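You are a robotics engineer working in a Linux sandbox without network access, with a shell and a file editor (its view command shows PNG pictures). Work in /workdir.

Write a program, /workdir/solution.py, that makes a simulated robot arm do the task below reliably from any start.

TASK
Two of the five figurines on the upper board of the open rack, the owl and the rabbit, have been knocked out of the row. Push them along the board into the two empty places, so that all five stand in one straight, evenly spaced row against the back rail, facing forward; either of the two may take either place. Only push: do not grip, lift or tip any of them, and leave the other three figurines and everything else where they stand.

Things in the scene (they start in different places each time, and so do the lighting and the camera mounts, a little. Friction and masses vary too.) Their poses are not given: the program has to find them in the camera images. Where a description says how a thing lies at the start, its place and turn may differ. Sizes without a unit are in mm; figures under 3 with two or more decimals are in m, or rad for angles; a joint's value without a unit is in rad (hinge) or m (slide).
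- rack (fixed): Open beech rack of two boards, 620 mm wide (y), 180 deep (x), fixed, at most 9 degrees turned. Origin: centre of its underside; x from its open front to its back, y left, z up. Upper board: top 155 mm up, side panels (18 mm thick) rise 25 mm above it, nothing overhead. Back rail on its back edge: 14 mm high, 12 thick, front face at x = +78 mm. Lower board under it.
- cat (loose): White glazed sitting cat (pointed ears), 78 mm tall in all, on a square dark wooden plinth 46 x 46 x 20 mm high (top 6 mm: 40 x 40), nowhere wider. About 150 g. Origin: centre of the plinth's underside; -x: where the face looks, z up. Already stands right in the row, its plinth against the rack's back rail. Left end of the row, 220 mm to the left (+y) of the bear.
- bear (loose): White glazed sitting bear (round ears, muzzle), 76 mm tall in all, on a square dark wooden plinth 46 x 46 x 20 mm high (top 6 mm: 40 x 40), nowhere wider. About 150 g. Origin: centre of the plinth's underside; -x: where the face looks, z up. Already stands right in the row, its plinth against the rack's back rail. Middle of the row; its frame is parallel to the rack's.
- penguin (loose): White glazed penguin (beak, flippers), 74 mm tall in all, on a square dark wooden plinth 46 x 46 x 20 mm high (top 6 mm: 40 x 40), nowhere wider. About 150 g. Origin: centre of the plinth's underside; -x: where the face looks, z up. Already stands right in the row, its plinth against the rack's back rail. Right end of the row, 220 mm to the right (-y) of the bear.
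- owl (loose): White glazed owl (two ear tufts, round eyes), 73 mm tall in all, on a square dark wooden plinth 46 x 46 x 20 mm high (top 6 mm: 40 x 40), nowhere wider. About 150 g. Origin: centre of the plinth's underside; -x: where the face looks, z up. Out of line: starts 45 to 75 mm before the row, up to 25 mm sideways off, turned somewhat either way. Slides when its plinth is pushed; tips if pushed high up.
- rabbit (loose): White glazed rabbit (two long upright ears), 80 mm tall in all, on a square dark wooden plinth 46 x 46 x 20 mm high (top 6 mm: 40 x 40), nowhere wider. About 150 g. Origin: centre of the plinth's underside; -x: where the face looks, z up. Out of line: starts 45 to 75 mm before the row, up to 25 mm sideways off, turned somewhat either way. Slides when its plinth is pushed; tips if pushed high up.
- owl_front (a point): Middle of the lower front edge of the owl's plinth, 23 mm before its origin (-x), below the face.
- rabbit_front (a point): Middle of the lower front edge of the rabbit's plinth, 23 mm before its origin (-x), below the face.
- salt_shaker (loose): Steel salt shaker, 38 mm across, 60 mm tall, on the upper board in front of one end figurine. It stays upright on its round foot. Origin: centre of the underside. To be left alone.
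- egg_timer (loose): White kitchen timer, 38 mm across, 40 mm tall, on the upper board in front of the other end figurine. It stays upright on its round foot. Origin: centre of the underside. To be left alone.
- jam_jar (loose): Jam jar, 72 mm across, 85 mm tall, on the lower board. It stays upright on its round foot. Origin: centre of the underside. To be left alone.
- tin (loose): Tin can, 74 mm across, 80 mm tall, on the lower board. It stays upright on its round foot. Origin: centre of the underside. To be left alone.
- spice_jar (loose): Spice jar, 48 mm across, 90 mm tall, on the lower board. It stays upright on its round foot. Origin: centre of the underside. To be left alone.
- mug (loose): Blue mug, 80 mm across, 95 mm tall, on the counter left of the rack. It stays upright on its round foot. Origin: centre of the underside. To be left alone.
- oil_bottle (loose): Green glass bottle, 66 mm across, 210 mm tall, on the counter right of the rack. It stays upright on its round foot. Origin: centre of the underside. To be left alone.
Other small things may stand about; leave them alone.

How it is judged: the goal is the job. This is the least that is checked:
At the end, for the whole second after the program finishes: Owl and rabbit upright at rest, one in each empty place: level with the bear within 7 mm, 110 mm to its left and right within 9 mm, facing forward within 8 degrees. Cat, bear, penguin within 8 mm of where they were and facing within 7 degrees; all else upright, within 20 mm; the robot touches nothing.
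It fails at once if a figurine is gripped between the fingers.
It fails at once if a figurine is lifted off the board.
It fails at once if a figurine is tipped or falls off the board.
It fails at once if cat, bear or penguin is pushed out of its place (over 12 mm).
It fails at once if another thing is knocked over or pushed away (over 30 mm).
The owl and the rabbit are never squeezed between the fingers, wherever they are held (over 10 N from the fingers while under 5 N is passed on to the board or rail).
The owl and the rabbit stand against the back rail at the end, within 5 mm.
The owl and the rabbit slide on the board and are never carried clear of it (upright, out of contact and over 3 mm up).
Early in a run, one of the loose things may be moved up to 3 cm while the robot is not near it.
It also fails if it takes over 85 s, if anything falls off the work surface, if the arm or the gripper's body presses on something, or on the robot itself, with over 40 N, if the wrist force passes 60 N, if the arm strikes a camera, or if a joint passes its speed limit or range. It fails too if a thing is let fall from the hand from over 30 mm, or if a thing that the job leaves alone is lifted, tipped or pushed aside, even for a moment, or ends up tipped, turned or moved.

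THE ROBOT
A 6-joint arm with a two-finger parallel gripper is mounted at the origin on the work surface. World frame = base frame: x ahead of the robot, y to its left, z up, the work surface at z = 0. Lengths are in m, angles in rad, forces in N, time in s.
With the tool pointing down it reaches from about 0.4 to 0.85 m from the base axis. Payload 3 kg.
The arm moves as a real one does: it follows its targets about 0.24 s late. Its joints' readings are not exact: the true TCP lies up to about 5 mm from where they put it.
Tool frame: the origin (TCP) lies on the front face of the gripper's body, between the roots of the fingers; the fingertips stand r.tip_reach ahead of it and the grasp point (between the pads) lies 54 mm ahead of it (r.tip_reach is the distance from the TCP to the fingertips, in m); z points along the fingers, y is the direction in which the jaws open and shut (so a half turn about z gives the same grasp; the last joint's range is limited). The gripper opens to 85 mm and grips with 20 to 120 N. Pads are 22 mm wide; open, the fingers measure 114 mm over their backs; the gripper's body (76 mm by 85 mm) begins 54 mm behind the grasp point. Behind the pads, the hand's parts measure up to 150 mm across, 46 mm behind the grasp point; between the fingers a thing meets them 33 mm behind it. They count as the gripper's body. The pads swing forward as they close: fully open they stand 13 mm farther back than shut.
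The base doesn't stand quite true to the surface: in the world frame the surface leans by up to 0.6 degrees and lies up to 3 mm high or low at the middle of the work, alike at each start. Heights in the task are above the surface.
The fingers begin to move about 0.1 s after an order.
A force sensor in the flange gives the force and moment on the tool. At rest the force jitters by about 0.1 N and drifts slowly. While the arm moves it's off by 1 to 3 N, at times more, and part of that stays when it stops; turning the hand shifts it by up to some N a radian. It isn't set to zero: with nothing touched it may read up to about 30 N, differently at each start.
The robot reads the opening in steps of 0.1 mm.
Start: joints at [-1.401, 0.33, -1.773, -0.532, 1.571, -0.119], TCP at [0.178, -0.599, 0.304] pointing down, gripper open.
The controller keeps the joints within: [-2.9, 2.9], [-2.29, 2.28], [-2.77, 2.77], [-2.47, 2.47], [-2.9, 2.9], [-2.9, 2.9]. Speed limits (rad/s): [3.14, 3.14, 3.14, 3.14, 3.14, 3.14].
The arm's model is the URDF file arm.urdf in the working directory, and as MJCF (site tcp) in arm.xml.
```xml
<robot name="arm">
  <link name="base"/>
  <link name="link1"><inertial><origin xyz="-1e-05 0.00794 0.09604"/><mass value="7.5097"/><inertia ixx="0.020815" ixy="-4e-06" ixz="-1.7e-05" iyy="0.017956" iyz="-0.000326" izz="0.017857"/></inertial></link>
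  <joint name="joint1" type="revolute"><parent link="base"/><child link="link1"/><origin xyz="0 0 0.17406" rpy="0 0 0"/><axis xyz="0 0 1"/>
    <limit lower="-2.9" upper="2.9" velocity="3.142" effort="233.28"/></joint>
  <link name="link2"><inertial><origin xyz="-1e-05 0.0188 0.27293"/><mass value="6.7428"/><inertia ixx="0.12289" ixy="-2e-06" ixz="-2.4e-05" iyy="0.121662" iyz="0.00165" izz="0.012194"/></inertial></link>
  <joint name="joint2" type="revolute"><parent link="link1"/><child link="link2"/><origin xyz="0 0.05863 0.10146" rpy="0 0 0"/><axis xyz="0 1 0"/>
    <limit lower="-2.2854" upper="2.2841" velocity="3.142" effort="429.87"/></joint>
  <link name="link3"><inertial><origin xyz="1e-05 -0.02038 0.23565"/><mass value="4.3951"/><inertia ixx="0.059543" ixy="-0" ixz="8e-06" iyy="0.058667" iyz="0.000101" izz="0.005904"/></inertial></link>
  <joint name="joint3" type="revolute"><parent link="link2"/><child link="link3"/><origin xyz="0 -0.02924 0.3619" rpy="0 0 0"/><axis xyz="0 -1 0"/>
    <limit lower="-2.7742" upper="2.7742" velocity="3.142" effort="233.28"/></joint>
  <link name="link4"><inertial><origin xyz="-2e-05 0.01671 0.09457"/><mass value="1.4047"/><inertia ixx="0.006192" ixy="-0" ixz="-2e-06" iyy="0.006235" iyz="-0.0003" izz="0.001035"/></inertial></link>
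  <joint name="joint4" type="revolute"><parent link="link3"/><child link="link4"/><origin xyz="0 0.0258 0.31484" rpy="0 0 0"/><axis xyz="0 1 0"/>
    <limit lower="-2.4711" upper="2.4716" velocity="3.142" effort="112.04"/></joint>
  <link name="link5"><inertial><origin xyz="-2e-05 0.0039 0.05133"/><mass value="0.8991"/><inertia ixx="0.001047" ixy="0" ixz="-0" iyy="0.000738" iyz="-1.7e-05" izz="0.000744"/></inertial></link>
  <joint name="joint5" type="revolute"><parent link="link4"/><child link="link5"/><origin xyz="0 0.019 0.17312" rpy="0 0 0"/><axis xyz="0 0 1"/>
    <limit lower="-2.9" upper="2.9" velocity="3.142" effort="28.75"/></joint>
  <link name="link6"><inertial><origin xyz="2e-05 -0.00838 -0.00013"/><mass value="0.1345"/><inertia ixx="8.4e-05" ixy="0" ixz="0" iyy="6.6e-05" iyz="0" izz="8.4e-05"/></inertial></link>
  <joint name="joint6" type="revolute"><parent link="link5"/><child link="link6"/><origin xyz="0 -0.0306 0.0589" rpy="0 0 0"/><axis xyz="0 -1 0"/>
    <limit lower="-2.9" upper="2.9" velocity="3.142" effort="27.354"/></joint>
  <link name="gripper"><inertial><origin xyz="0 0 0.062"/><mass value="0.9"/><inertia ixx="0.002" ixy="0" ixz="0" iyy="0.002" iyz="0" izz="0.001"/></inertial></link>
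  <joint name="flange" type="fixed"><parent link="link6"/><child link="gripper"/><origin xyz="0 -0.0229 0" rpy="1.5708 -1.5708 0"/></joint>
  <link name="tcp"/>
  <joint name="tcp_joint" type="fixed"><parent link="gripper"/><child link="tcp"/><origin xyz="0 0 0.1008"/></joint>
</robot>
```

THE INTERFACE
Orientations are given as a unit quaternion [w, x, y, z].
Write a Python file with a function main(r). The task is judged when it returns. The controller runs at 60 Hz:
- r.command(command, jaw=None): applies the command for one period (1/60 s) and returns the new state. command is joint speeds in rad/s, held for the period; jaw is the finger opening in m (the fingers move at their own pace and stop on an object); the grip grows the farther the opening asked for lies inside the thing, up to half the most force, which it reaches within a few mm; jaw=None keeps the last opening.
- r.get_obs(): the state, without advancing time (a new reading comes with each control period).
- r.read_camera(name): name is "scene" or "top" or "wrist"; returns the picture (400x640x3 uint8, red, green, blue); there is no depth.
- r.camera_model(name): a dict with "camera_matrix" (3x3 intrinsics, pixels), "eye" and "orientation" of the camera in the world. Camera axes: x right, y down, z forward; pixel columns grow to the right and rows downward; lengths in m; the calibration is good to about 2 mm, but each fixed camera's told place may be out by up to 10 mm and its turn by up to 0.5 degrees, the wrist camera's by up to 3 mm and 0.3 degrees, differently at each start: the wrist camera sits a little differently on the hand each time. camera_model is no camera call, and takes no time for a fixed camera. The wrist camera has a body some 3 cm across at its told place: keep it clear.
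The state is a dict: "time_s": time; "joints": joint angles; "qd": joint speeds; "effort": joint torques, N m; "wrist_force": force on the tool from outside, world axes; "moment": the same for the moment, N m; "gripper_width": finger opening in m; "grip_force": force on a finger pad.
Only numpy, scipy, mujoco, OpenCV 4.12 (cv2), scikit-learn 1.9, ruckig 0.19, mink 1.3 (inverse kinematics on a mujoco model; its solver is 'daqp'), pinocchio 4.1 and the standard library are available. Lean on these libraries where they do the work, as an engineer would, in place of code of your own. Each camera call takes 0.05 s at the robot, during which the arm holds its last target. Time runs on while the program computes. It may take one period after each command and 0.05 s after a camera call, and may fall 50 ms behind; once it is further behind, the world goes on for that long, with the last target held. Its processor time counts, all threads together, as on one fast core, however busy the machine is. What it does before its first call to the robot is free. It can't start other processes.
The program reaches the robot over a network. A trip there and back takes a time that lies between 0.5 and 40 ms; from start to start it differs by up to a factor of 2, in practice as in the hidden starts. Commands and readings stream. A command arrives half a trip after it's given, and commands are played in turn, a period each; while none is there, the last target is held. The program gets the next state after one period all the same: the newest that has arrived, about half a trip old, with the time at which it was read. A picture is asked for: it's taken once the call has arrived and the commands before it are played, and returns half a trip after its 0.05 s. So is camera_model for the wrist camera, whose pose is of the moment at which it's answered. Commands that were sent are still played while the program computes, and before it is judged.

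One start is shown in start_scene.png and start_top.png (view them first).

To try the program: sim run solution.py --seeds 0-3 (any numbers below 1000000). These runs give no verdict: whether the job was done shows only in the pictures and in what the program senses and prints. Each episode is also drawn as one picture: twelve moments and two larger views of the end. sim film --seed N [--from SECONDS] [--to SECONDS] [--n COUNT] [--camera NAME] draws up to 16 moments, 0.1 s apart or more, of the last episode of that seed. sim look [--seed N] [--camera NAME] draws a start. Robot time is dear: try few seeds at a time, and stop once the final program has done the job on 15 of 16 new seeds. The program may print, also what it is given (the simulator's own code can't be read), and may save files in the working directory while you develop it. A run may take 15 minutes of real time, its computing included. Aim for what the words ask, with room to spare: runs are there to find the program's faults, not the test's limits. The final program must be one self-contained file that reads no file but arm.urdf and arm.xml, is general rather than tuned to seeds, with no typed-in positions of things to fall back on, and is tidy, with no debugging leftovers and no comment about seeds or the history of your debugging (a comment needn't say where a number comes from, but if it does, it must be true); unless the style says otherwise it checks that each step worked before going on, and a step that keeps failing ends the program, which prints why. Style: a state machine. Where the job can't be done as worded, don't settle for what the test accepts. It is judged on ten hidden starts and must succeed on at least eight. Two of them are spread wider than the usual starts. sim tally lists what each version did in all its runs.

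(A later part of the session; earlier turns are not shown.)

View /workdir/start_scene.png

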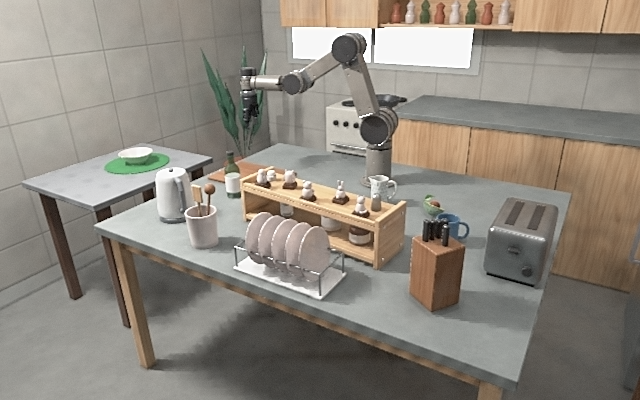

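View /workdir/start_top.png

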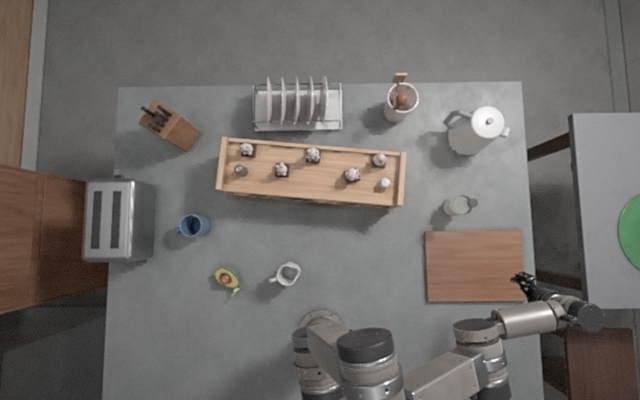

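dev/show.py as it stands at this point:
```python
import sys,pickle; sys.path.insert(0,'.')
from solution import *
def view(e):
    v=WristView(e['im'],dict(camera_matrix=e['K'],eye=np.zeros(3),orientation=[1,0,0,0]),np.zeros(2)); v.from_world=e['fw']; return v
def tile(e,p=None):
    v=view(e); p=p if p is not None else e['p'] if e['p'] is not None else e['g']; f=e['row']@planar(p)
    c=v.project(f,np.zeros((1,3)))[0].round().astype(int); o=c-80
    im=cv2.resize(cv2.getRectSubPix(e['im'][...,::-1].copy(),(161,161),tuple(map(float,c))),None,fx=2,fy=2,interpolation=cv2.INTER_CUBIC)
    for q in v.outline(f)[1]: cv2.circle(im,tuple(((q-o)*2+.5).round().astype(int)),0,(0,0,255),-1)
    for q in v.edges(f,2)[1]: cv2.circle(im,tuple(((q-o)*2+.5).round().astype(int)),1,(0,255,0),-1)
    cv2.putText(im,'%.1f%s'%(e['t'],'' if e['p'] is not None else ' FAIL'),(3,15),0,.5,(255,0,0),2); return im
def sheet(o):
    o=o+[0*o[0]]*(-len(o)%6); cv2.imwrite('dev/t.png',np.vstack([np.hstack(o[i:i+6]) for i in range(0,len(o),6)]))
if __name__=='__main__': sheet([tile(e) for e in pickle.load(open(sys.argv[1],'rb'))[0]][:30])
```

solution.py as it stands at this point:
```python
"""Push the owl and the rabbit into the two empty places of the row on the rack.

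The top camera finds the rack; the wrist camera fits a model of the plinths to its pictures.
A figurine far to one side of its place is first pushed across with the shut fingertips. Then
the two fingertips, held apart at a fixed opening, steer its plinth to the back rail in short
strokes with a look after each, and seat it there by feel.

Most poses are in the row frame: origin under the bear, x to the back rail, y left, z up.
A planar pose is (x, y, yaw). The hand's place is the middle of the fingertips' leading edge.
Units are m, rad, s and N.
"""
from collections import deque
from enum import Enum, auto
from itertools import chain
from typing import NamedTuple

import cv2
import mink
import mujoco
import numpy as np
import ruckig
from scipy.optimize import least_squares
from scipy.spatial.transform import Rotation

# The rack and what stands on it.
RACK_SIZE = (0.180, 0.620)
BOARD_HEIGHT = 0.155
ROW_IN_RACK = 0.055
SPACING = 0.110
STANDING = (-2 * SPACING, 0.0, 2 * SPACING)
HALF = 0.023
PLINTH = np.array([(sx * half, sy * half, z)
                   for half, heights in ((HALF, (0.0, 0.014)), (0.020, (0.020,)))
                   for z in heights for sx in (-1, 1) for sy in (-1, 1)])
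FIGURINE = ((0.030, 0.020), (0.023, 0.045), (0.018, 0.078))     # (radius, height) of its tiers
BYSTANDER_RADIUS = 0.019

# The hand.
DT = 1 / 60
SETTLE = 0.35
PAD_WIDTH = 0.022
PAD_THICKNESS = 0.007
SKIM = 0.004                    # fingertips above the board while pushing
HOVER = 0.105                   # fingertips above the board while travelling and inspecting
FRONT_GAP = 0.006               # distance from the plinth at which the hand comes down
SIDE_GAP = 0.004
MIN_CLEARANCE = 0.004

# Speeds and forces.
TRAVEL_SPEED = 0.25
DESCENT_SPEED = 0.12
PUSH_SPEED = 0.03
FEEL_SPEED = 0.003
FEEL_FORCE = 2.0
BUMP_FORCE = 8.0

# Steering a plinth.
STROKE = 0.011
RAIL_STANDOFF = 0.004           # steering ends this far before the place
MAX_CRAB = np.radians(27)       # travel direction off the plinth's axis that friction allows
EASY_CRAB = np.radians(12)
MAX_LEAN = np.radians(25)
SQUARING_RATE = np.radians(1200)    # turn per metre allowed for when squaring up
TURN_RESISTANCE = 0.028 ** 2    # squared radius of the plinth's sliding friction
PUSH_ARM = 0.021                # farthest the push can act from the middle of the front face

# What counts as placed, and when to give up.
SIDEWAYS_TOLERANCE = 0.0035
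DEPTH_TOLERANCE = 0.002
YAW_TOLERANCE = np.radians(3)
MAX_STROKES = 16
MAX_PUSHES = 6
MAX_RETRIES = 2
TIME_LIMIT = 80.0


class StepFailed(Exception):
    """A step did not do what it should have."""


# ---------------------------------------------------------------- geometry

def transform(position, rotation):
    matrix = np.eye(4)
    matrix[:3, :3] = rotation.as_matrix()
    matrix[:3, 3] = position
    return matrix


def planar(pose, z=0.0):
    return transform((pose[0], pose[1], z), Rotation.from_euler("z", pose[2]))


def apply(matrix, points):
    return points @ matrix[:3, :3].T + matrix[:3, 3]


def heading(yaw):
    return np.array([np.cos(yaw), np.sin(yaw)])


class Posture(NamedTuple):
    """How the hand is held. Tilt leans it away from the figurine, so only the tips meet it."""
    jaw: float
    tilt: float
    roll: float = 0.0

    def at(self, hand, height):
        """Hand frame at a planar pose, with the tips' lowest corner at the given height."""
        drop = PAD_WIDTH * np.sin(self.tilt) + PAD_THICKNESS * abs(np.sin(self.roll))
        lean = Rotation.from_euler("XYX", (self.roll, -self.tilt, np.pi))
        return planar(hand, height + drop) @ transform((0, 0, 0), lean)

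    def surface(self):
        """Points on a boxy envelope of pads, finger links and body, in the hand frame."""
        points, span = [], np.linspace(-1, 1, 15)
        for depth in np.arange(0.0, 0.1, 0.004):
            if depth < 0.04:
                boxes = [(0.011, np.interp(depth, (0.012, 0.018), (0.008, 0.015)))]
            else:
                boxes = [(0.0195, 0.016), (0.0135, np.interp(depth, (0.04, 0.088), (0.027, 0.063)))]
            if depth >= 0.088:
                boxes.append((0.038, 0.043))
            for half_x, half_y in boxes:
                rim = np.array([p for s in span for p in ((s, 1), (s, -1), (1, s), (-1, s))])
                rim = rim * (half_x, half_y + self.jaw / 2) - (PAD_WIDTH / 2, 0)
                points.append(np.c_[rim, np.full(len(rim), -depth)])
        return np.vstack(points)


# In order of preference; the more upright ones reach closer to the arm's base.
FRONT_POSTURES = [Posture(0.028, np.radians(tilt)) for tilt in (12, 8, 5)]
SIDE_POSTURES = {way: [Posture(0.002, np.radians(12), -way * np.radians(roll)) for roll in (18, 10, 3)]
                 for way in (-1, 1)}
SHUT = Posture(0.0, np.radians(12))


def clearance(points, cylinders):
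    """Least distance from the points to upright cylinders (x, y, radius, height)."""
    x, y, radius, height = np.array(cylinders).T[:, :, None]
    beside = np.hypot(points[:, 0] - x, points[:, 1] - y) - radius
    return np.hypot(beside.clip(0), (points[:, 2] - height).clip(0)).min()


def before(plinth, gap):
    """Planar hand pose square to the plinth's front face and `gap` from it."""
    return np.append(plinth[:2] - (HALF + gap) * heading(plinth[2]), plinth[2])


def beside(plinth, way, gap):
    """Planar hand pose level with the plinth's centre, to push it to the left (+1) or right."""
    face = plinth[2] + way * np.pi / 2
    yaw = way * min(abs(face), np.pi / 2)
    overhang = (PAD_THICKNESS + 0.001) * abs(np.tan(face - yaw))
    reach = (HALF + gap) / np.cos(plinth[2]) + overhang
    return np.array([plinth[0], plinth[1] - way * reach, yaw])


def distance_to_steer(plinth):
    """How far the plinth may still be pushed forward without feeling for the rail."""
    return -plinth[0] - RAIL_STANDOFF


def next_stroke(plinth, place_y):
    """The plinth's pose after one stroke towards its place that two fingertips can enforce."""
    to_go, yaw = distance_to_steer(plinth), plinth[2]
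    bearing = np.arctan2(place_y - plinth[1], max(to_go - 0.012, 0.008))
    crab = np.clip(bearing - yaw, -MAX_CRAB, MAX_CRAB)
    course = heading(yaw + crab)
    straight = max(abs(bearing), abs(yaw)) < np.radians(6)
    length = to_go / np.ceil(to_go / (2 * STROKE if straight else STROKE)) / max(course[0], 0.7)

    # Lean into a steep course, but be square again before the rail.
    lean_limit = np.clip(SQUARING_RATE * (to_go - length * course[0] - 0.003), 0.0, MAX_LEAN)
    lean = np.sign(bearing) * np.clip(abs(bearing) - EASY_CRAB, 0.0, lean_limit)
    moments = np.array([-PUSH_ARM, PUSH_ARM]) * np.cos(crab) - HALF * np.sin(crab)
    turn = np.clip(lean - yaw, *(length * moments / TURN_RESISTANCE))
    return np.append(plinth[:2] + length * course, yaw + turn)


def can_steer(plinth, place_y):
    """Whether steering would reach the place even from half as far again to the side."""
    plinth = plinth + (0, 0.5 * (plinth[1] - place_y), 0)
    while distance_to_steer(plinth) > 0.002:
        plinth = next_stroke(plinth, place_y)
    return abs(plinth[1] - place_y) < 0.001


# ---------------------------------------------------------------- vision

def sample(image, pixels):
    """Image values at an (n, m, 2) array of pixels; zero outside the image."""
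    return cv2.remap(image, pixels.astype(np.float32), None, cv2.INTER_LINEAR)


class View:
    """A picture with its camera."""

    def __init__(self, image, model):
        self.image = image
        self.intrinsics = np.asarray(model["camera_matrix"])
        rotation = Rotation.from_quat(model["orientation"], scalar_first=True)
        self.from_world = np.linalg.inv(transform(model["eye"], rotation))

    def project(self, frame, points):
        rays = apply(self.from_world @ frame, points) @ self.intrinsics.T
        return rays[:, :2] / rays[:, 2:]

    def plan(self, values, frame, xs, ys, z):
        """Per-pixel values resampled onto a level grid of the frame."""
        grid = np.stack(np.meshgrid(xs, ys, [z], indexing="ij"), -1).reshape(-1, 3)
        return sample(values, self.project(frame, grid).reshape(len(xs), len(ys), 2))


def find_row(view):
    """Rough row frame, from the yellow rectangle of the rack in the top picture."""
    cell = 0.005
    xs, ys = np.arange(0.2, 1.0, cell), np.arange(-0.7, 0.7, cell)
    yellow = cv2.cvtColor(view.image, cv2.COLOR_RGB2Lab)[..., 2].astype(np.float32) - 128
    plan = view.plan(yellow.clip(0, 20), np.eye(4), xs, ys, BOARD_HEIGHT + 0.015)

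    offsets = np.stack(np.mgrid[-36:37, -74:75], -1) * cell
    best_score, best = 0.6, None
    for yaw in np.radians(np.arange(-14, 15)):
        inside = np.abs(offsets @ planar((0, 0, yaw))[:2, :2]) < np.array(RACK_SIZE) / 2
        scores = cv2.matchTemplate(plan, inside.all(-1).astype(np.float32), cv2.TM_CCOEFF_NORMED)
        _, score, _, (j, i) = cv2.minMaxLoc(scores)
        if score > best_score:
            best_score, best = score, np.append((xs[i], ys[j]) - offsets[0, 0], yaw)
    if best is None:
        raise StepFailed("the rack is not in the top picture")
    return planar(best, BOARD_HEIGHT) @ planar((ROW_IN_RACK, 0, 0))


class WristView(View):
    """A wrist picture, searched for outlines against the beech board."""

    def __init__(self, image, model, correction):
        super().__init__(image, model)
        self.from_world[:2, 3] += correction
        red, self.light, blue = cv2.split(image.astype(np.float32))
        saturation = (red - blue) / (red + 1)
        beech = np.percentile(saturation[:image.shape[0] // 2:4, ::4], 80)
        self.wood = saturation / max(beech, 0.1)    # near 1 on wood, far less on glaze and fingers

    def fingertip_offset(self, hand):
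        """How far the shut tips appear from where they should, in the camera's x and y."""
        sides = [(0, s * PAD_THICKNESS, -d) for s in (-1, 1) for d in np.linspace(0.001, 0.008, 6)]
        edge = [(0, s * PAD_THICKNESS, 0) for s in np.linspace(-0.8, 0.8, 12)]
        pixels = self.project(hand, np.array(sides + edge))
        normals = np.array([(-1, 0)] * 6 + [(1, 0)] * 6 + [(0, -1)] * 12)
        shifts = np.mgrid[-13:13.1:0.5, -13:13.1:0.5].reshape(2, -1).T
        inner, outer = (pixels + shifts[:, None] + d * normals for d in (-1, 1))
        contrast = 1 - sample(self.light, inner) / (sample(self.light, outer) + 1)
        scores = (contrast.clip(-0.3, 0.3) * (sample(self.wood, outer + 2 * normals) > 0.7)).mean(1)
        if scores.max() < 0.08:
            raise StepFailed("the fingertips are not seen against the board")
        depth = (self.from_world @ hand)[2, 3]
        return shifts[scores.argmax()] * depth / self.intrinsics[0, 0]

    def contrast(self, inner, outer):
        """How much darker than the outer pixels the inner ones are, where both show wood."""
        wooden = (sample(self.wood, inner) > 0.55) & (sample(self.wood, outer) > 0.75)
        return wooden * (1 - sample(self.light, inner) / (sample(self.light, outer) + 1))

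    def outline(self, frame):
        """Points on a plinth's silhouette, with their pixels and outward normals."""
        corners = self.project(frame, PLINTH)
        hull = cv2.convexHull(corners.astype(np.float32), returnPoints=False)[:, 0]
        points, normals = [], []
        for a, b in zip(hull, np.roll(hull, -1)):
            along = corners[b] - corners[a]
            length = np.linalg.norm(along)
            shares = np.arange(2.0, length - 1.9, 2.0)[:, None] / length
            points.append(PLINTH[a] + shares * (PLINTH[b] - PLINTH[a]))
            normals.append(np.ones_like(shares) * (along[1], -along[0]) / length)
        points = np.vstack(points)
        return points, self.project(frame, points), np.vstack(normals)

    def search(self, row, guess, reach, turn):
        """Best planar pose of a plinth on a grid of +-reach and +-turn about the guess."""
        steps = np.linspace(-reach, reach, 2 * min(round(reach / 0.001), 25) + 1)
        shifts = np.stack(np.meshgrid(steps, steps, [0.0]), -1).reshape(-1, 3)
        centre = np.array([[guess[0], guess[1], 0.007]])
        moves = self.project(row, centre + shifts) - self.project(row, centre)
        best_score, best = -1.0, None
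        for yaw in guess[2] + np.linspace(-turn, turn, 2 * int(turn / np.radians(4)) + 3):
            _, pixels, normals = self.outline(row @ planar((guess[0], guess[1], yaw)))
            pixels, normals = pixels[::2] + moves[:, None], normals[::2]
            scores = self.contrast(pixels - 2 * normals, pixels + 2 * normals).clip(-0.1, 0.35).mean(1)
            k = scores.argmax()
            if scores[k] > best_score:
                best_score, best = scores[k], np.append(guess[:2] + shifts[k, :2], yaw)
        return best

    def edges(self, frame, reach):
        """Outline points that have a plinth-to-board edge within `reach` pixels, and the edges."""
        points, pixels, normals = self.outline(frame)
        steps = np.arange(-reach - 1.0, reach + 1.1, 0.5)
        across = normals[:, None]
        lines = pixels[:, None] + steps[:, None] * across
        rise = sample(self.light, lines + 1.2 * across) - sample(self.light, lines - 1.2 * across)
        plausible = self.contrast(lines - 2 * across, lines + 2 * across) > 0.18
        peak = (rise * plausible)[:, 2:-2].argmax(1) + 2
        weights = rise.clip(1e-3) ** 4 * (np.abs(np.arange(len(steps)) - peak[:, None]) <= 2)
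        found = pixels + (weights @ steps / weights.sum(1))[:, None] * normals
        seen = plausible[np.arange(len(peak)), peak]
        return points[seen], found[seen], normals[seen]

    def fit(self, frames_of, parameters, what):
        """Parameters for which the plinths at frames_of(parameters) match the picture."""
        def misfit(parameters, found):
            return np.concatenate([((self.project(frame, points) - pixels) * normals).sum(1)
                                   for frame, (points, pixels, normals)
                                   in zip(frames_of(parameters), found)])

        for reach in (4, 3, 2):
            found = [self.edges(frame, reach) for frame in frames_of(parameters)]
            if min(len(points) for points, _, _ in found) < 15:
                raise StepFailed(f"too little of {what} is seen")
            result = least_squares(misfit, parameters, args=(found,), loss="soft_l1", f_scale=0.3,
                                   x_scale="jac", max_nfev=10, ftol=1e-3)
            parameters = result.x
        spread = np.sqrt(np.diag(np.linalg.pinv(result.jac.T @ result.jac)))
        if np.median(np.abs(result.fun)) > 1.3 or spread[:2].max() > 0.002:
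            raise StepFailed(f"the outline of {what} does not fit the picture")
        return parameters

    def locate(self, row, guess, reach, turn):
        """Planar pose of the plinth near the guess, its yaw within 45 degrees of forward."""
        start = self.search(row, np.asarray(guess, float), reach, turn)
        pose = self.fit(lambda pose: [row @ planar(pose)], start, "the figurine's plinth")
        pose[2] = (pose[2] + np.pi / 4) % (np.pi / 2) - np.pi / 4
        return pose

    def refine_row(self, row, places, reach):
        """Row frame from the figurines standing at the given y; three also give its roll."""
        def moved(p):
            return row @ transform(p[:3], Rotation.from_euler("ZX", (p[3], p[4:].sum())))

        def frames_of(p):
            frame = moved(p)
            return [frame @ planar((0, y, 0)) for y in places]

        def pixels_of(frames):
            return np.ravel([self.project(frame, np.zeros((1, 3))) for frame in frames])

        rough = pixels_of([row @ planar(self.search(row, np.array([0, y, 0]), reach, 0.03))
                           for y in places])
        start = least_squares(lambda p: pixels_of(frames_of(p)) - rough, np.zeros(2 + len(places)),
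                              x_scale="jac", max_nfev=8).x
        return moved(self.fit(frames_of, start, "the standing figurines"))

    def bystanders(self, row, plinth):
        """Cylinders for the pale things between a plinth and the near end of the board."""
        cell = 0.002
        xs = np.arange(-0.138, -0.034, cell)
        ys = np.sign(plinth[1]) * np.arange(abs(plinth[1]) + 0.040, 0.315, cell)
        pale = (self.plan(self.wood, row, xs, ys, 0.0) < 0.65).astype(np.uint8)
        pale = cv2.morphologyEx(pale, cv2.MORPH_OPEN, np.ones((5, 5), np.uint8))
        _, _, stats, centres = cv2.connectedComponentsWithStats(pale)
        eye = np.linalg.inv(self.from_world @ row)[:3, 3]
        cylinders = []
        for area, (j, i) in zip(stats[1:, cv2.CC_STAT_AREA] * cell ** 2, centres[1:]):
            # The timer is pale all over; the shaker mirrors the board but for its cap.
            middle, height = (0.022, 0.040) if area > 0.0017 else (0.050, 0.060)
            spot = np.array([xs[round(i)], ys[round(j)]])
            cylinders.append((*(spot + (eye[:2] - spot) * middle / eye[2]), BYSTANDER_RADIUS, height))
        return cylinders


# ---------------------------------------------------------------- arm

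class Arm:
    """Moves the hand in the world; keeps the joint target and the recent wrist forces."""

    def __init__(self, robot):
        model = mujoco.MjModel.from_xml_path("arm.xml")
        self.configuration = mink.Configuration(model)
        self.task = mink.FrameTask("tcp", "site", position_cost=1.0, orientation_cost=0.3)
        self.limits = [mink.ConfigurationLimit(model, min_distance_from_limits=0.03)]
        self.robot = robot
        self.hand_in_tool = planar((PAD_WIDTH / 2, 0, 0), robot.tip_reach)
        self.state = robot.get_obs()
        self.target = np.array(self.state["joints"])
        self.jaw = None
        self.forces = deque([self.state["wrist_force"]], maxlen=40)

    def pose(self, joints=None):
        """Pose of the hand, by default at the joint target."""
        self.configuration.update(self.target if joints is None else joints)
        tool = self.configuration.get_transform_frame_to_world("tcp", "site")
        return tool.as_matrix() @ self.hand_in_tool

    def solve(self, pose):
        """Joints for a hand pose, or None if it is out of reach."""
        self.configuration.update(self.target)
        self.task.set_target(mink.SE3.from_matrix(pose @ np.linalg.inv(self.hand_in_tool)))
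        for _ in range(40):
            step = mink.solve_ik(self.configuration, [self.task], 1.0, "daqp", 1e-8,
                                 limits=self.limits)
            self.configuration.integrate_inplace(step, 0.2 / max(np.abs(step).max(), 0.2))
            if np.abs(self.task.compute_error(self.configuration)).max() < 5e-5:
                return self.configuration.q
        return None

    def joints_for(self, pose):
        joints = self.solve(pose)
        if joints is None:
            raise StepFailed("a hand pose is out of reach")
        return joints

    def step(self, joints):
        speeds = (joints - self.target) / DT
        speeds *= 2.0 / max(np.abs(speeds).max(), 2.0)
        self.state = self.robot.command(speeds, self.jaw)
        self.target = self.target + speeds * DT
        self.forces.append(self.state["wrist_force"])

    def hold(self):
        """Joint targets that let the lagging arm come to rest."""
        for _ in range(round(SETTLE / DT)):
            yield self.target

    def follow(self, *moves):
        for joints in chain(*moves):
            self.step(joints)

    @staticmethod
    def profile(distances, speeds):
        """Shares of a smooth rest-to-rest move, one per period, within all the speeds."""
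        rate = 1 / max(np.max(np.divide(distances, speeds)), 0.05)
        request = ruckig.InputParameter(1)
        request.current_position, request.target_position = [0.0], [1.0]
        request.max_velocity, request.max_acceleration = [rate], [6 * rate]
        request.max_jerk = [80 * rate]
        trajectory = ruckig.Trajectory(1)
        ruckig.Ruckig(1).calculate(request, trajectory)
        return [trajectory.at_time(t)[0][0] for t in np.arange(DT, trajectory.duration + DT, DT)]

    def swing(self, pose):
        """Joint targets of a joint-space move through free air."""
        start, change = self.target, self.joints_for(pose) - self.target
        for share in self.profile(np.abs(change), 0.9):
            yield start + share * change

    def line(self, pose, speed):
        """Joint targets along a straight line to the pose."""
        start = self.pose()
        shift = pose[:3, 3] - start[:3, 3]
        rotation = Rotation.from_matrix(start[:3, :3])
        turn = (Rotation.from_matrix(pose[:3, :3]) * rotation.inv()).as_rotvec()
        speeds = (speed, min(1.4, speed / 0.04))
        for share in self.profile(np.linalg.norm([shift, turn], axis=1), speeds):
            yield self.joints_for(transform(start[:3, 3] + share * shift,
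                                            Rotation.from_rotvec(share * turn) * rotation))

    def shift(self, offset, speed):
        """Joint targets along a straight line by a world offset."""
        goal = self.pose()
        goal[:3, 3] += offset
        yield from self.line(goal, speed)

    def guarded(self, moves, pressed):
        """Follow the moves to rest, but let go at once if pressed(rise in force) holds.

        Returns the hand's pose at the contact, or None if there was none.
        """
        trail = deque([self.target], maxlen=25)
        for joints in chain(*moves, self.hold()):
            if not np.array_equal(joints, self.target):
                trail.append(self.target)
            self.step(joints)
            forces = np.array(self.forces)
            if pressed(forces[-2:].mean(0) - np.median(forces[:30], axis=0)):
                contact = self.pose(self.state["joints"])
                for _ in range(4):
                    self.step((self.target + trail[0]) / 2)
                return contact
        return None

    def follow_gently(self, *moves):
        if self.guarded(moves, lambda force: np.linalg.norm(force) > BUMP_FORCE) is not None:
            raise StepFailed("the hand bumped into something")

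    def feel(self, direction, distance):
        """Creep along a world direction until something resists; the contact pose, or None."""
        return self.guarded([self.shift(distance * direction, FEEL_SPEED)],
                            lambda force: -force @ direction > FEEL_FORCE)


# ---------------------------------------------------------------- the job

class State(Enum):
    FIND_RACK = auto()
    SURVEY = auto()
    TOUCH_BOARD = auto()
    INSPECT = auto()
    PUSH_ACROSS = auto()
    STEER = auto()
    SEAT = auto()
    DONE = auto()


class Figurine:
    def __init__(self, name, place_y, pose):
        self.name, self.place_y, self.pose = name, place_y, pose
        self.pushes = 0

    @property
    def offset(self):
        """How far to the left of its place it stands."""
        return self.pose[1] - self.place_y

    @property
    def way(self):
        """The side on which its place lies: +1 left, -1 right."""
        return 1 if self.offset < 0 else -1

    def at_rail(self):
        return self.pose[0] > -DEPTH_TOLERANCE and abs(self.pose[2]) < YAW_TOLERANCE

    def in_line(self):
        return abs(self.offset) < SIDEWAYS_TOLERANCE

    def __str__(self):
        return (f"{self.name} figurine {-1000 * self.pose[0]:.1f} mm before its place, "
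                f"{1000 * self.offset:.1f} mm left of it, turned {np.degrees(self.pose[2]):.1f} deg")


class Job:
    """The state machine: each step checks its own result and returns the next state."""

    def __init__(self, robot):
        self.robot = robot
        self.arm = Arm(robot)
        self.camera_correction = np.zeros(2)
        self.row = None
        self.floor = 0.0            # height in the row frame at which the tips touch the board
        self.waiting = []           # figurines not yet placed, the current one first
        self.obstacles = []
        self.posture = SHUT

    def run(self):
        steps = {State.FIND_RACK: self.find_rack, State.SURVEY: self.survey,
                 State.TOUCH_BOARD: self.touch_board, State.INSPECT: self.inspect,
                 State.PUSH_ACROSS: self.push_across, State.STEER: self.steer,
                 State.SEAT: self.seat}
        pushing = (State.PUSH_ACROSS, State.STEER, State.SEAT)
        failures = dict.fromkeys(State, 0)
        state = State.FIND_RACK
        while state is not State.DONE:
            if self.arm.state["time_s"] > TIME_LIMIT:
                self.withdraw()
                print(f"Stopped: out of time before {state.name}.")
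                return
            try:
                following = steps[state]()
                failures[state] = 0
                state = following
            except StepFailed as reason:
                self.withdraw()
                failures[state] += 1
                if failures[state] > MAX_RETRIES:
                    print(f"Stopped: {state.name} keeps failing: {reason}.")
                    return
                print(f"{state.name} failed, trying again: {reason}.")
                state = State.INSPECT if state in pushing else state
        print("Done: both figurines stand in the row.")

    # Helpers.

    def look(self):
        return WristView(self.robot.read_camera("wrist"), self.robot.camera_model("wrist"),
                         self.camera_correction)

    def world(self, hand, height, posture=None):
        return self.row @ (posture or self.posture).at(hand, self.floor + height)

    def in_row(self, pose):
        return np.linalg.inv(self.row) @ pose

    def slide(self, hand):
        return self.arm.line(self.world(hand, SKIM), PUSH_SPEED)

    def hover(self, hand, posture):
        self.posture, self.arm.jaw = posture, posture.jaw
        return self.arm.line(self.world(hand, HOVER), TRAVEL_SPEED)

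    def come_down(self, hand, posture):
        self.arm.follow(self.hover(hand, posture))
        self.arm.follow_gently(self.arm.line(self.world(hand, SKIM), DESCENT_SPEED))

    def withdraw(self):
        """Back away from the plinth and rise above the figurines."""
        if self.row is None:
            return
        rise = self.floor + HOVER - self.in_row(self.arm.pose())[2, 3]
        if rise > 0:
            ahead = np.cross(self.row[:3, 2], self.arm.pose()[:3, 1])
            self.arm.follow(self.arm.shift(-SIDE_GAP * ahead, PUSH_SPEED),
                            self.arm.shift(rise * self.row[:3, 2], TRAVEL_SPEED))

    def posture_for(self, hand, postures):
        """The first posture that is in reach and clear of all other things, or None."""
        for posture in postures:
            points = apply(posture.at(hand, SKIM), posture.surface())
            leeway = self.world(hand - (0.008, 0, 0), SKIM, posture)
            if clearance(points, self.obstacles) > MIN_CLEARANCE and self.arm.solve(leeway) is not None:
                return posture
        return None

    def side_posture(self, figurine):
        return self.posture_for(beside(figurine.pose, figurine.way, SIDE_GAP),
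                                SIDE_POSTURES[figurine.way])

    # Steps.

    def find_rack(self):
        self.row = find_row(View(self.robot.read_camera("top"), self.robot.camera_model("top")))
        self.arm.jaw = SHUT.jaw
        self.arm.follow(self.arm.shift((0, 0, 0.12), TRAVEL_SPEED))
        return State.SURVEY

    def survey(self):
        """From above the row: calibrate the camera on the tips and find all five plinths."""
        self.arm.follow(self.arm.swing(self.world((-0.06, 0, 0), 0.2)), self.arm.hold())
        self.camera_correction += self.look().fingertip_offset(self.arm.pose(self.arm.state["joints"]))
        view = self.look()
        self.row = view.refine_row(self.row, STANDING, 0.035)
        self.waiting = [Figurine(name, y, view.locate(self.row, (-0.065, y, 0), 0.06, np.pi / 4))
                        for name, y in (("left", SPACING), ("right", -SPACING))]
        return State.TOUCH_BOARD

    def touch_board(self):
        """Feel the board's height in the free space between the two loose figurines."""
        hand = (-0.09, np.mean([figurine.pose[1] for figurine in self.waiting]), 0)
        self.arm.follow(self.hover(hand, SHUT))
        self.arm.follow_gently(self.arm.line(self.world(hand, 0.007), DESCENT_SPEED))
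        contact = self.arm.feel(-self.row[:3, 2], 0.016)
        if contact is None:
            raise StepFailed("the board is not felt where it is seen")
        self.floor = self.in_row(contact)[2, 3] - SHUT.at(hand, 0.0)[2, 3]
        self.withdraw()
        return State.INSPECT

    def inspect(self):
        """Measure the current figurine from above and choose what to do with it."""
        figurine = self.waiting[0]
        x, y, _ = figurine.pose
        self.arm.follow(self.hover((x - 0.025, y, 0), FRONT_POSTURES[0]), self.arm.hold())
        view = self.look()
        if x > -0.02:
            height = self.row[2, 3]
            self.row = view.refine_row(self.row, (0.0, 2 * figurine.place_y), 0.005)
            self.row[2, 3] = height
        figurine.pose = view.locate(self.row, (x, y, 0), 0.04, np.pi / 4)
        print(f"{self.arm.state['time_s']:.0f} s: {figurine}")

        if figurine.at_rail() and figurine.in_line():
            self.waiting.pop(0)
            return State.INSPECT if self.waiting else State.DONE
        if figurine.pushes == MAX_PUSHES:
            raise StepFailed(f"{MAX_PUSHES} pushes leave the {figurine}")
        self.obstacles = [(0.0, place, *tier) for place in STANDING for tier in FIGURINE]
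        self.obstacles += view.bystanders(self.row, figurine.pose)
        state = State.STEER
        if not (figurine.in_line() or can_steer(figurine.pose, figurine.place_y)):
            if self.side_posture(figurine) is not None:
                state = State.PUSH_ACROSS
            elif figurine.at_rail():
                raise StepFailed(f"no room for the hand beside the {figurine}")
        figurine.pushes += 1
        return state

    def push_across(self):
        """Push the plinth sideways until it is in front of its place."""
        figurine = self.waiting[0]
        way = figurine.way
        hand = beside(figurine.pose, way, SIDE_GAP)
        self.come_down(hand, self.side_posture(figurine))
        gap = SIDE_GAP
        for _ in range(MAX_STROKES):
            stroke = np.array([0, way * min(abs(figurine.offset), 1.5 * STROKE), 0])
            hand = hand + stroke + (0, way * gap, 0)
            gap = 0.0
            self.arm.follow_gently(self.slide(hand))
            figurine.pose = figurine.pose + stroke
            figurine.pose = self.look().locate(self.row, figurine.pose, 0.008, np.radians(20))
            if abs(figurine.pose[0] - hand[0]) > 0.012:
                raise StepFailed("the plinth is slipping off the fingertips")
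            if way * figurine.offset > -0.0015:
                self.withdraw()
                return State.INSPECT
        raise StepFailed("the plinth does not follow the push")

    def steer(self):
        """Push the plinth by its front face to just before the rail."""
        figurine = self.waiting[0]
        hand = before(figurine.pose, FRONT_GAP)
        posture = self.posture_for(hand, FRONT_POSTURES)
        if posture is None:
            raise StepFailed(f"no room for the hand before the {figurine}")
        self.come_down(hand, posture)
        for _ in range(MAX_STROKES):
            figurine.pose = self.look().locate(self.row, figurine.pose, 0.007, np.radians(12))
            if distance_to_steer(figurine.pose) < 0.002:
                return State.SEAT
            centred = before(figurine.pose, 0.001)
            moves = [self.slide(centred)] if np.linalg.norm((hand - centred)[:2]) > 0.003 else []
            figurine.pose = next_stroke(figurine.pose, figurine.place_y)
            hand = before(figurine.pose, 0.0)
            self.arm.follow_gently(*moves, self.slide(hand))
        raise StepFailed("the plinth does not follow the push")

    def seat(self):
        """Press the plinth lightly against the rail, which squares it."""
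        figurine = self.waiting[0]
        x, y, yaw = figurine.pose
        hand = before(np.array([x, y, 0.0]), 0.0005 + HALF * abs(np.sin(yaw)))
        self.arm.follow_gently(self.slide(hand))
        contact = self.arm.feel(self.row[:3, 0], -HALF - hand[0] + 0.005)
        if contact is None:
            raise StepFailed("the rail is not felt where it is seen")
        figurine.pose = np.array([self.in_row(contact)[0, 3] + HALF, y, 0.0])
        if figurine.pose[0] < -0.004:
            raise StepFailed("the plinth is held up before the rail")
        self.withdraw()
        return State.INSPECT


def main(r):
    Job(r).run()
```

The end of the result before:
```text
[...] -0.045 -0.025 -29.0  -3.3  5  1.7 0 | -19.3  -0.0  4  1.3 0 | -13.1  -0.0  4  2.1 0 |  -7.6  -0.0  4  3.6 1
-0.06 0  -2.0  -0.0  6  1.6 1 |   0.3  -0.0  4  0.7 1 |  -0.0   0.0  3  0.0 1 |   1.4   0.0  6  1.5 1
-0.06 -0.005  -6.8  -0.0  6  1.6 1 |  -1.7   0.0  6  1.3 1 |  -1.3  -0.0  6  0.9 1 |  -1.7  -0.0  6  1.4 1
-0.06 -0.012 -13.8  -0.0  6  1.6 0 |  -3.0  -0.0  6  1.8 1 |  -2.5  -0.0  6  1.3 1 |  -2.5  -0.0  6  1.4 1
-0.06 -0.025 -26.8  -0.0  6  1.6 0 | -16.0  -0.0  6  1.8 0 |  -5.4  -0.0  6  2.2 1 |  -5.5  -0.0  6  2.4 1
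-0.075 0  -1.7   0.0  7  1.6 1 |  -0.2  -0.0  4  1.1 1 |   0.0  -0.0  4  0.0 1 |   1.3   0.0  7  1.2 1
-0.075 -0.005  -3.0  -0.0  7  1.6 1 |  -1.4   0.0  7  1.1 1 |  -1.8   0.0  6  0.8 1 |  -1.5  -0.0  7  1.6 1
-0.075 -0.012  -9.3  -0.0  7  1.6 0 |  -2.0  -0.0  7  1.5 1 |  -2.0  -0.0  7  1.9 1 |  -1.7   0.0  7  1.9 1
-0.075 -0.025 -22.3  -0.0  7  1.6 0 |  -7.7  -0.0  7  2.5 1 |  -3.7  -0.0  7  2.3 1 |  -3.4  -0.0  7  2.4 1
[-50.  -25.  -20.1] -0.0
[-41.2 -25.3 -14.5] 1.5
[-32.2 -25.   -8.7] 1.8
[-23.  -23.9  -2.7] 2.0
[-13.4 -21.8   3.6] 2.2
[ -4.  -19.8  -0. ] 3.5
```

```bash
cd /workdir; python3 - <<'E'
s=open('solution.py').read()
s=s.replace('''    plinth = plinth + (0, 0.5 * (plinth[1] - place_y), 0)
''','''    if abs(plinth[1] - place_y) > MAX_STEERED_OFFSET:
        return False
    plinth = plinth + (0, 0.5 * (plinth[1] - place_y), 0)
''').replace('MAX_LEAN = np.radians(25)\n','MAX_LEAN = np.radians(25)\nMAX_STEERED_OFFSET = 0.016\n')
open('solution.py','w').write(s)
E
cat solution.py dev/hook.py > dev/run.py; sim run dev/run.py --seeds 8 | tee dev/out.txt; python3 dev/show.py $(grep -o 'dev/r_.*pkl' dev/out.txt)
```

View /workdir/dev/t.png

```text
seed 8: ran (14.75 s, 0.7 s of it while the program computed)
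  peaks (forces smoothed over 0.04 s; joint_speed as a share of its limit): {'wrist_N': 22.35, 'joint_speed': 0.36}
  printed:
       9.5 feel [-89.7   9.2   0.3] floor 0.0 corr [-4.7  3.2]
    12 s: left figurine 68.6 mm before its place, 16.5 mm left of it, turned 21.3 deg
       posture None None [-121.4  160.4   19.    60.   -79.5  220.1   19.    60. ]
       posture None None [-121.4  160.4   19.    60.   -79.5  220.1   19.    60. ]
    STEER failed, trying again: no room for the hand before the left figurine 68.6 mm before its place, 16.5 mm left of it, turned 21.3 deg.
    12 s: left figurine 68.2 mm before its place, 15.6 mm left of it, turned 21.4 deg
       posture None None [-118.3  160.2   19.    60.   -79.6  219.9   19.    60. ]
       posture None None [-118.3  160.2   19.    60.   -79.6  219.9   19.    60. ]
    STEER failed, trying again: no room for the hand before the left figurine 68.2 mm before its place, 15.6 mm left of it, turned 21.4 deg.
    13 s: left figurine 68.2 mm before its place, 15.5 mm left of it, turned 21.2 deg
       posture None None [-119.6  160.1   19.    60.   -79.3  219.8   19.    60. ]
       posture None None [-119.6  160.1   19.    60.   -79.3  219.8   19.    60. ]
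    Stopped: STEER keeps failing: no room for the hand before the left figurine 68.2 mm before its place, 15.5 mm left of it, turned 21.2 deg.
    dev/r_197172.pkl
seed 8 drawn, picture: /workdir/pics/film_13_8.png
1 run
```

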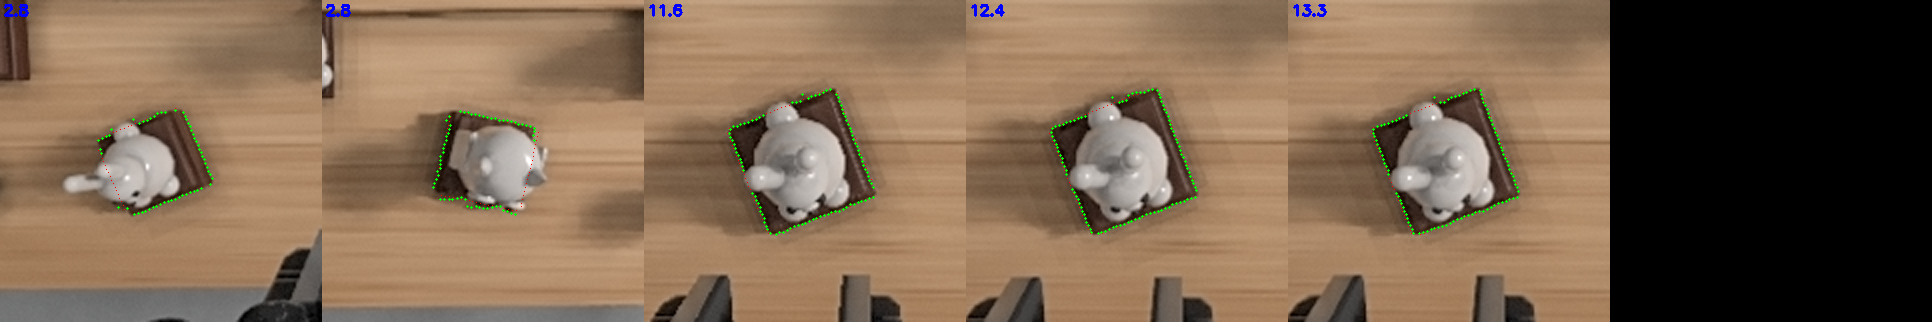

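```bash
cd /workdir; cat > dev/a.py <<'E'
import sys; sys.path.insert(0,'dev')
from show import *
np.set_printoptions(precision=1,suppress=True,linewidth=200)
rec,F=pickle.load(open('dev/r_197172.pkl','rb'))
class R:
    tip_reach=.0726
    def get_obs(s): return dict(joints=np.zeros(6),wrist_force=np.zeros(3))
a=Arm(R())
for t0,t1,k in((2.2,3.8,3),(9.0,9.9,2),(11,12.5,3)):
    for f in F[(F[:,0]>t0)&(F[:,0]<t1)][::k]: print('%.2f'%f[0],f[1:4]-F[0,1:4],(np.linalg.inv(rec[0]['row'])@a.pose(f[4:]))[:3,3]*1e3)
v=view(rec[3]); cv2.imwrite('dev/t.png',np.hstack([v.image[...,::-1],cv2.applyColorMap((v.wood*200).clip(0,255).astype(np.uint8),cv2.COLORMAP_TURBO)]))
E
python3 dev/a.py
```

View /workdir/dev/t.png

```text
2.22 [ 7.2 -0.2  1.3] [ -91.  -157.8  199.5]
2.27 [ 8.   0.6 -0.4] [ -83.7 -132.2  199.5]
2.32 [8.2 0.1 1.9] [ -77.8 -106.7  199.4]
2.37 [9.3 2.  0.9] [-73.3 -82.4 199.3]
2.42 [9.2 2.5 0.1] [-70.4 -61.3 199.2]
2.47 [8.1 1.7 0.1] [-68.7 -44.3 199. ]
2.52 [8.7 1.5 0.5] [-67.9 -31.8 198.9]
2.57 [ 8.2  1.4 -0.1] [-67.4 -23.1 198.7]
2.62 [8.8 1.1 0.2] [-67.2 -17.  198.4]
2.67 [8.3 0.7 0.8] [-67.1 -12.8 197.9]
2.72 [8.3 1.6 0.8] [-67.1 -10.  197.4]
3.11 [8.7 0.7 0.7] [-67.3  -4.3 196. ]
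3.16 [8.8 1.1 0.9] [-67.3  -4.2 195.9]
3.21 [8.8 1.1 1.2] [-67.3  -4.1 195.9]
3.26 [8.9 0.7 1.2] [-67.3  -4.  195.7]
3.31 [9.  0.9 1.2] [-67.5  -3.8 195. ]
3.36 [9.2 0.9 1.5] [-68.   -3.5 193.1]
3.41 [9.1 0.7 2.3] [-69.   -2.8 189.4]
3.46 [8.7 1.7 1.8] [-70.6  -1.7 184. ]
3.51 [8.3 1.3 2. ] [-72.6  -0.3 177.5]
3.56 [8.8 1.5 1.8] [-74.7   1.2 169.2]
3.61 [8.1 1.6 1.8] [-77.1   2.9 159.3]
3.66 [9.1 0.9 1.4] [-79.5   4.6 149.1]
3.71 [9.3 0.6 1. ] [-81.8   6.3 139.6]
3.76 [8.6 1.4 0.5] [-83.9   7.7 131.8]
9.01 [9.  1.5 1.5] [-89.7   9.3   1.5]
9.04 [9.1 1.6 1.3] [-89.7   9.3   1.4]
9.07 [8.8 1.  1.4] [-89.7   9.3   1.3]
9.11 [9.1 1.4 1.5] [-89.7   9.3   1.2]
9.14 [9.  1.2 1.5] [-89.7   9.3   1.1]
9.18 [9.  1.  1.2] [-89.7   9.3   1. ]
9.21 [8.8 1.3 1.1] [-89.7   9.3   0.9]
9.24 [8.9 1.3 1.5] [-89.7   9.3   0.8]
9.28 [8.7 1.6 1.3] [-89.7   9.3   0.7]
9.31 [8.5 1.4 1. ] [-89.7   9.3   0.6]
9.34 [8.6 1.5 1.4] [-89.7   9.3   0.5]
9.38 [8.6 1.4 1.6] [-89.7   9.3   0.4]
9.41 [8.4 1.8 2.5] [-89.7   9.3   0.3]
9.44 [7.3 1.9 3.1] [-89.7   9.2   0.3]
9.47 [6.2 2.4 4.4] [-89.7   9.2   0.2]
9.51 [5.1 2.6 6.2] [-89.6   9.2   0.2]
9.54 [4.1 2.5 7.6] [-89.6   9.2   0.2]
9.57 [3.6 2.9 7.7] [-89.6   9.2   0.1]
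9.61 [3.4 3.  7.5] [-89.6   9.2   0.1]
9.64 [3.6 2.9 7.7] [-89.6   9.2   0.1]
9.68 [3.6 2.9 7.6] [-89.6   9.2   0.1]
9.71 [3.7 2.8 7.5] [-89.6   9.2   0.1]
9.74 [3.5 3.  7.6] [-89.6   9.2   0.2]
9.78 [3.6 2.9 7.6] [-89.6   9.2   0.1]
9.81 [ 8.7  1.6 12.4] [-89.7   9.3   0. ]
9.84 [13.3  0.8 15.9] [-89.9   9.3  -0. ]
9.88 [17.5  1.3 17. ] [-89.9   9.3  -0.1]
11.01 [8.8 1.  0.4] [-93.8  34.9 100.2]
11.06 [ 8.6  0.6 -0.5] [-92.8  45.  102.2]
11.11 [8.3 1.1 0.4] [-91.9  55.8 104. ]
11.16 [8.5 1.6 0.4] [-91.2  67.3 105.4]
11.21 [7.6 1.1 1. ] [-90.8  78.8 106.5]
11.26 [9.  1.9 1.5] [-90.7  89.7 107.2]
11.31 [7.9 2.  1.5] [-90.8  99.2 107.6]
11.36 [ 8.7  0.7 -0. ] [-91.  106.5 107.8]
11.41 [8.7 1.8 1. ] [-91.4 111.9 107.7]
11.46 [8.8 1.3 0.4] [-92.2 115.9 107. ]
11.51 [8.6 1.3 1.2] [-92.8 118.7 106.7]
11.56 [9.3 0.8 0.6] [-93.2 120.7 106.5]
11.61 [9.1 0.8 1. ] [-93.4 122.  106.4]
11.85 [8.7 1.  1. ] [-94.1 124.5 106. ]
11.90 [8.4 0.8 1. ] [-94.2 124.6 106. ]
11.95 [8.7 0.6 1. ] [-94.3 124.7 105.9]
12.00 [8.6 0.7 1.1] [-94.3 124.9 105.9]
12.05 [8.7 0.5 0.6] [-94.3 125.  105.9]
12.10 [8.2 0.6 1. ] [-94.3 125.3 105.9]
12.15 [8.2 0.5 0.9] [-94.3 125.6 105.9]
12.20 [8.4 1.  0.9] [-94.3 125.9 105.9]
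12.25 [8.8 0.5 1. ] [-94.4 126.1 105.9]
12.30 [8.4 1.  1. ] [-94.4 126.2 105.9]
12.35 [8.7 1.2 1.3] [-94.4 126.3 105.9]
12.40 [9.  0.9 1.1] [-94.4 126.4 105.9]
12.45 [8.8 0.8 1.3] [-94.4 126.4 105.9]
```

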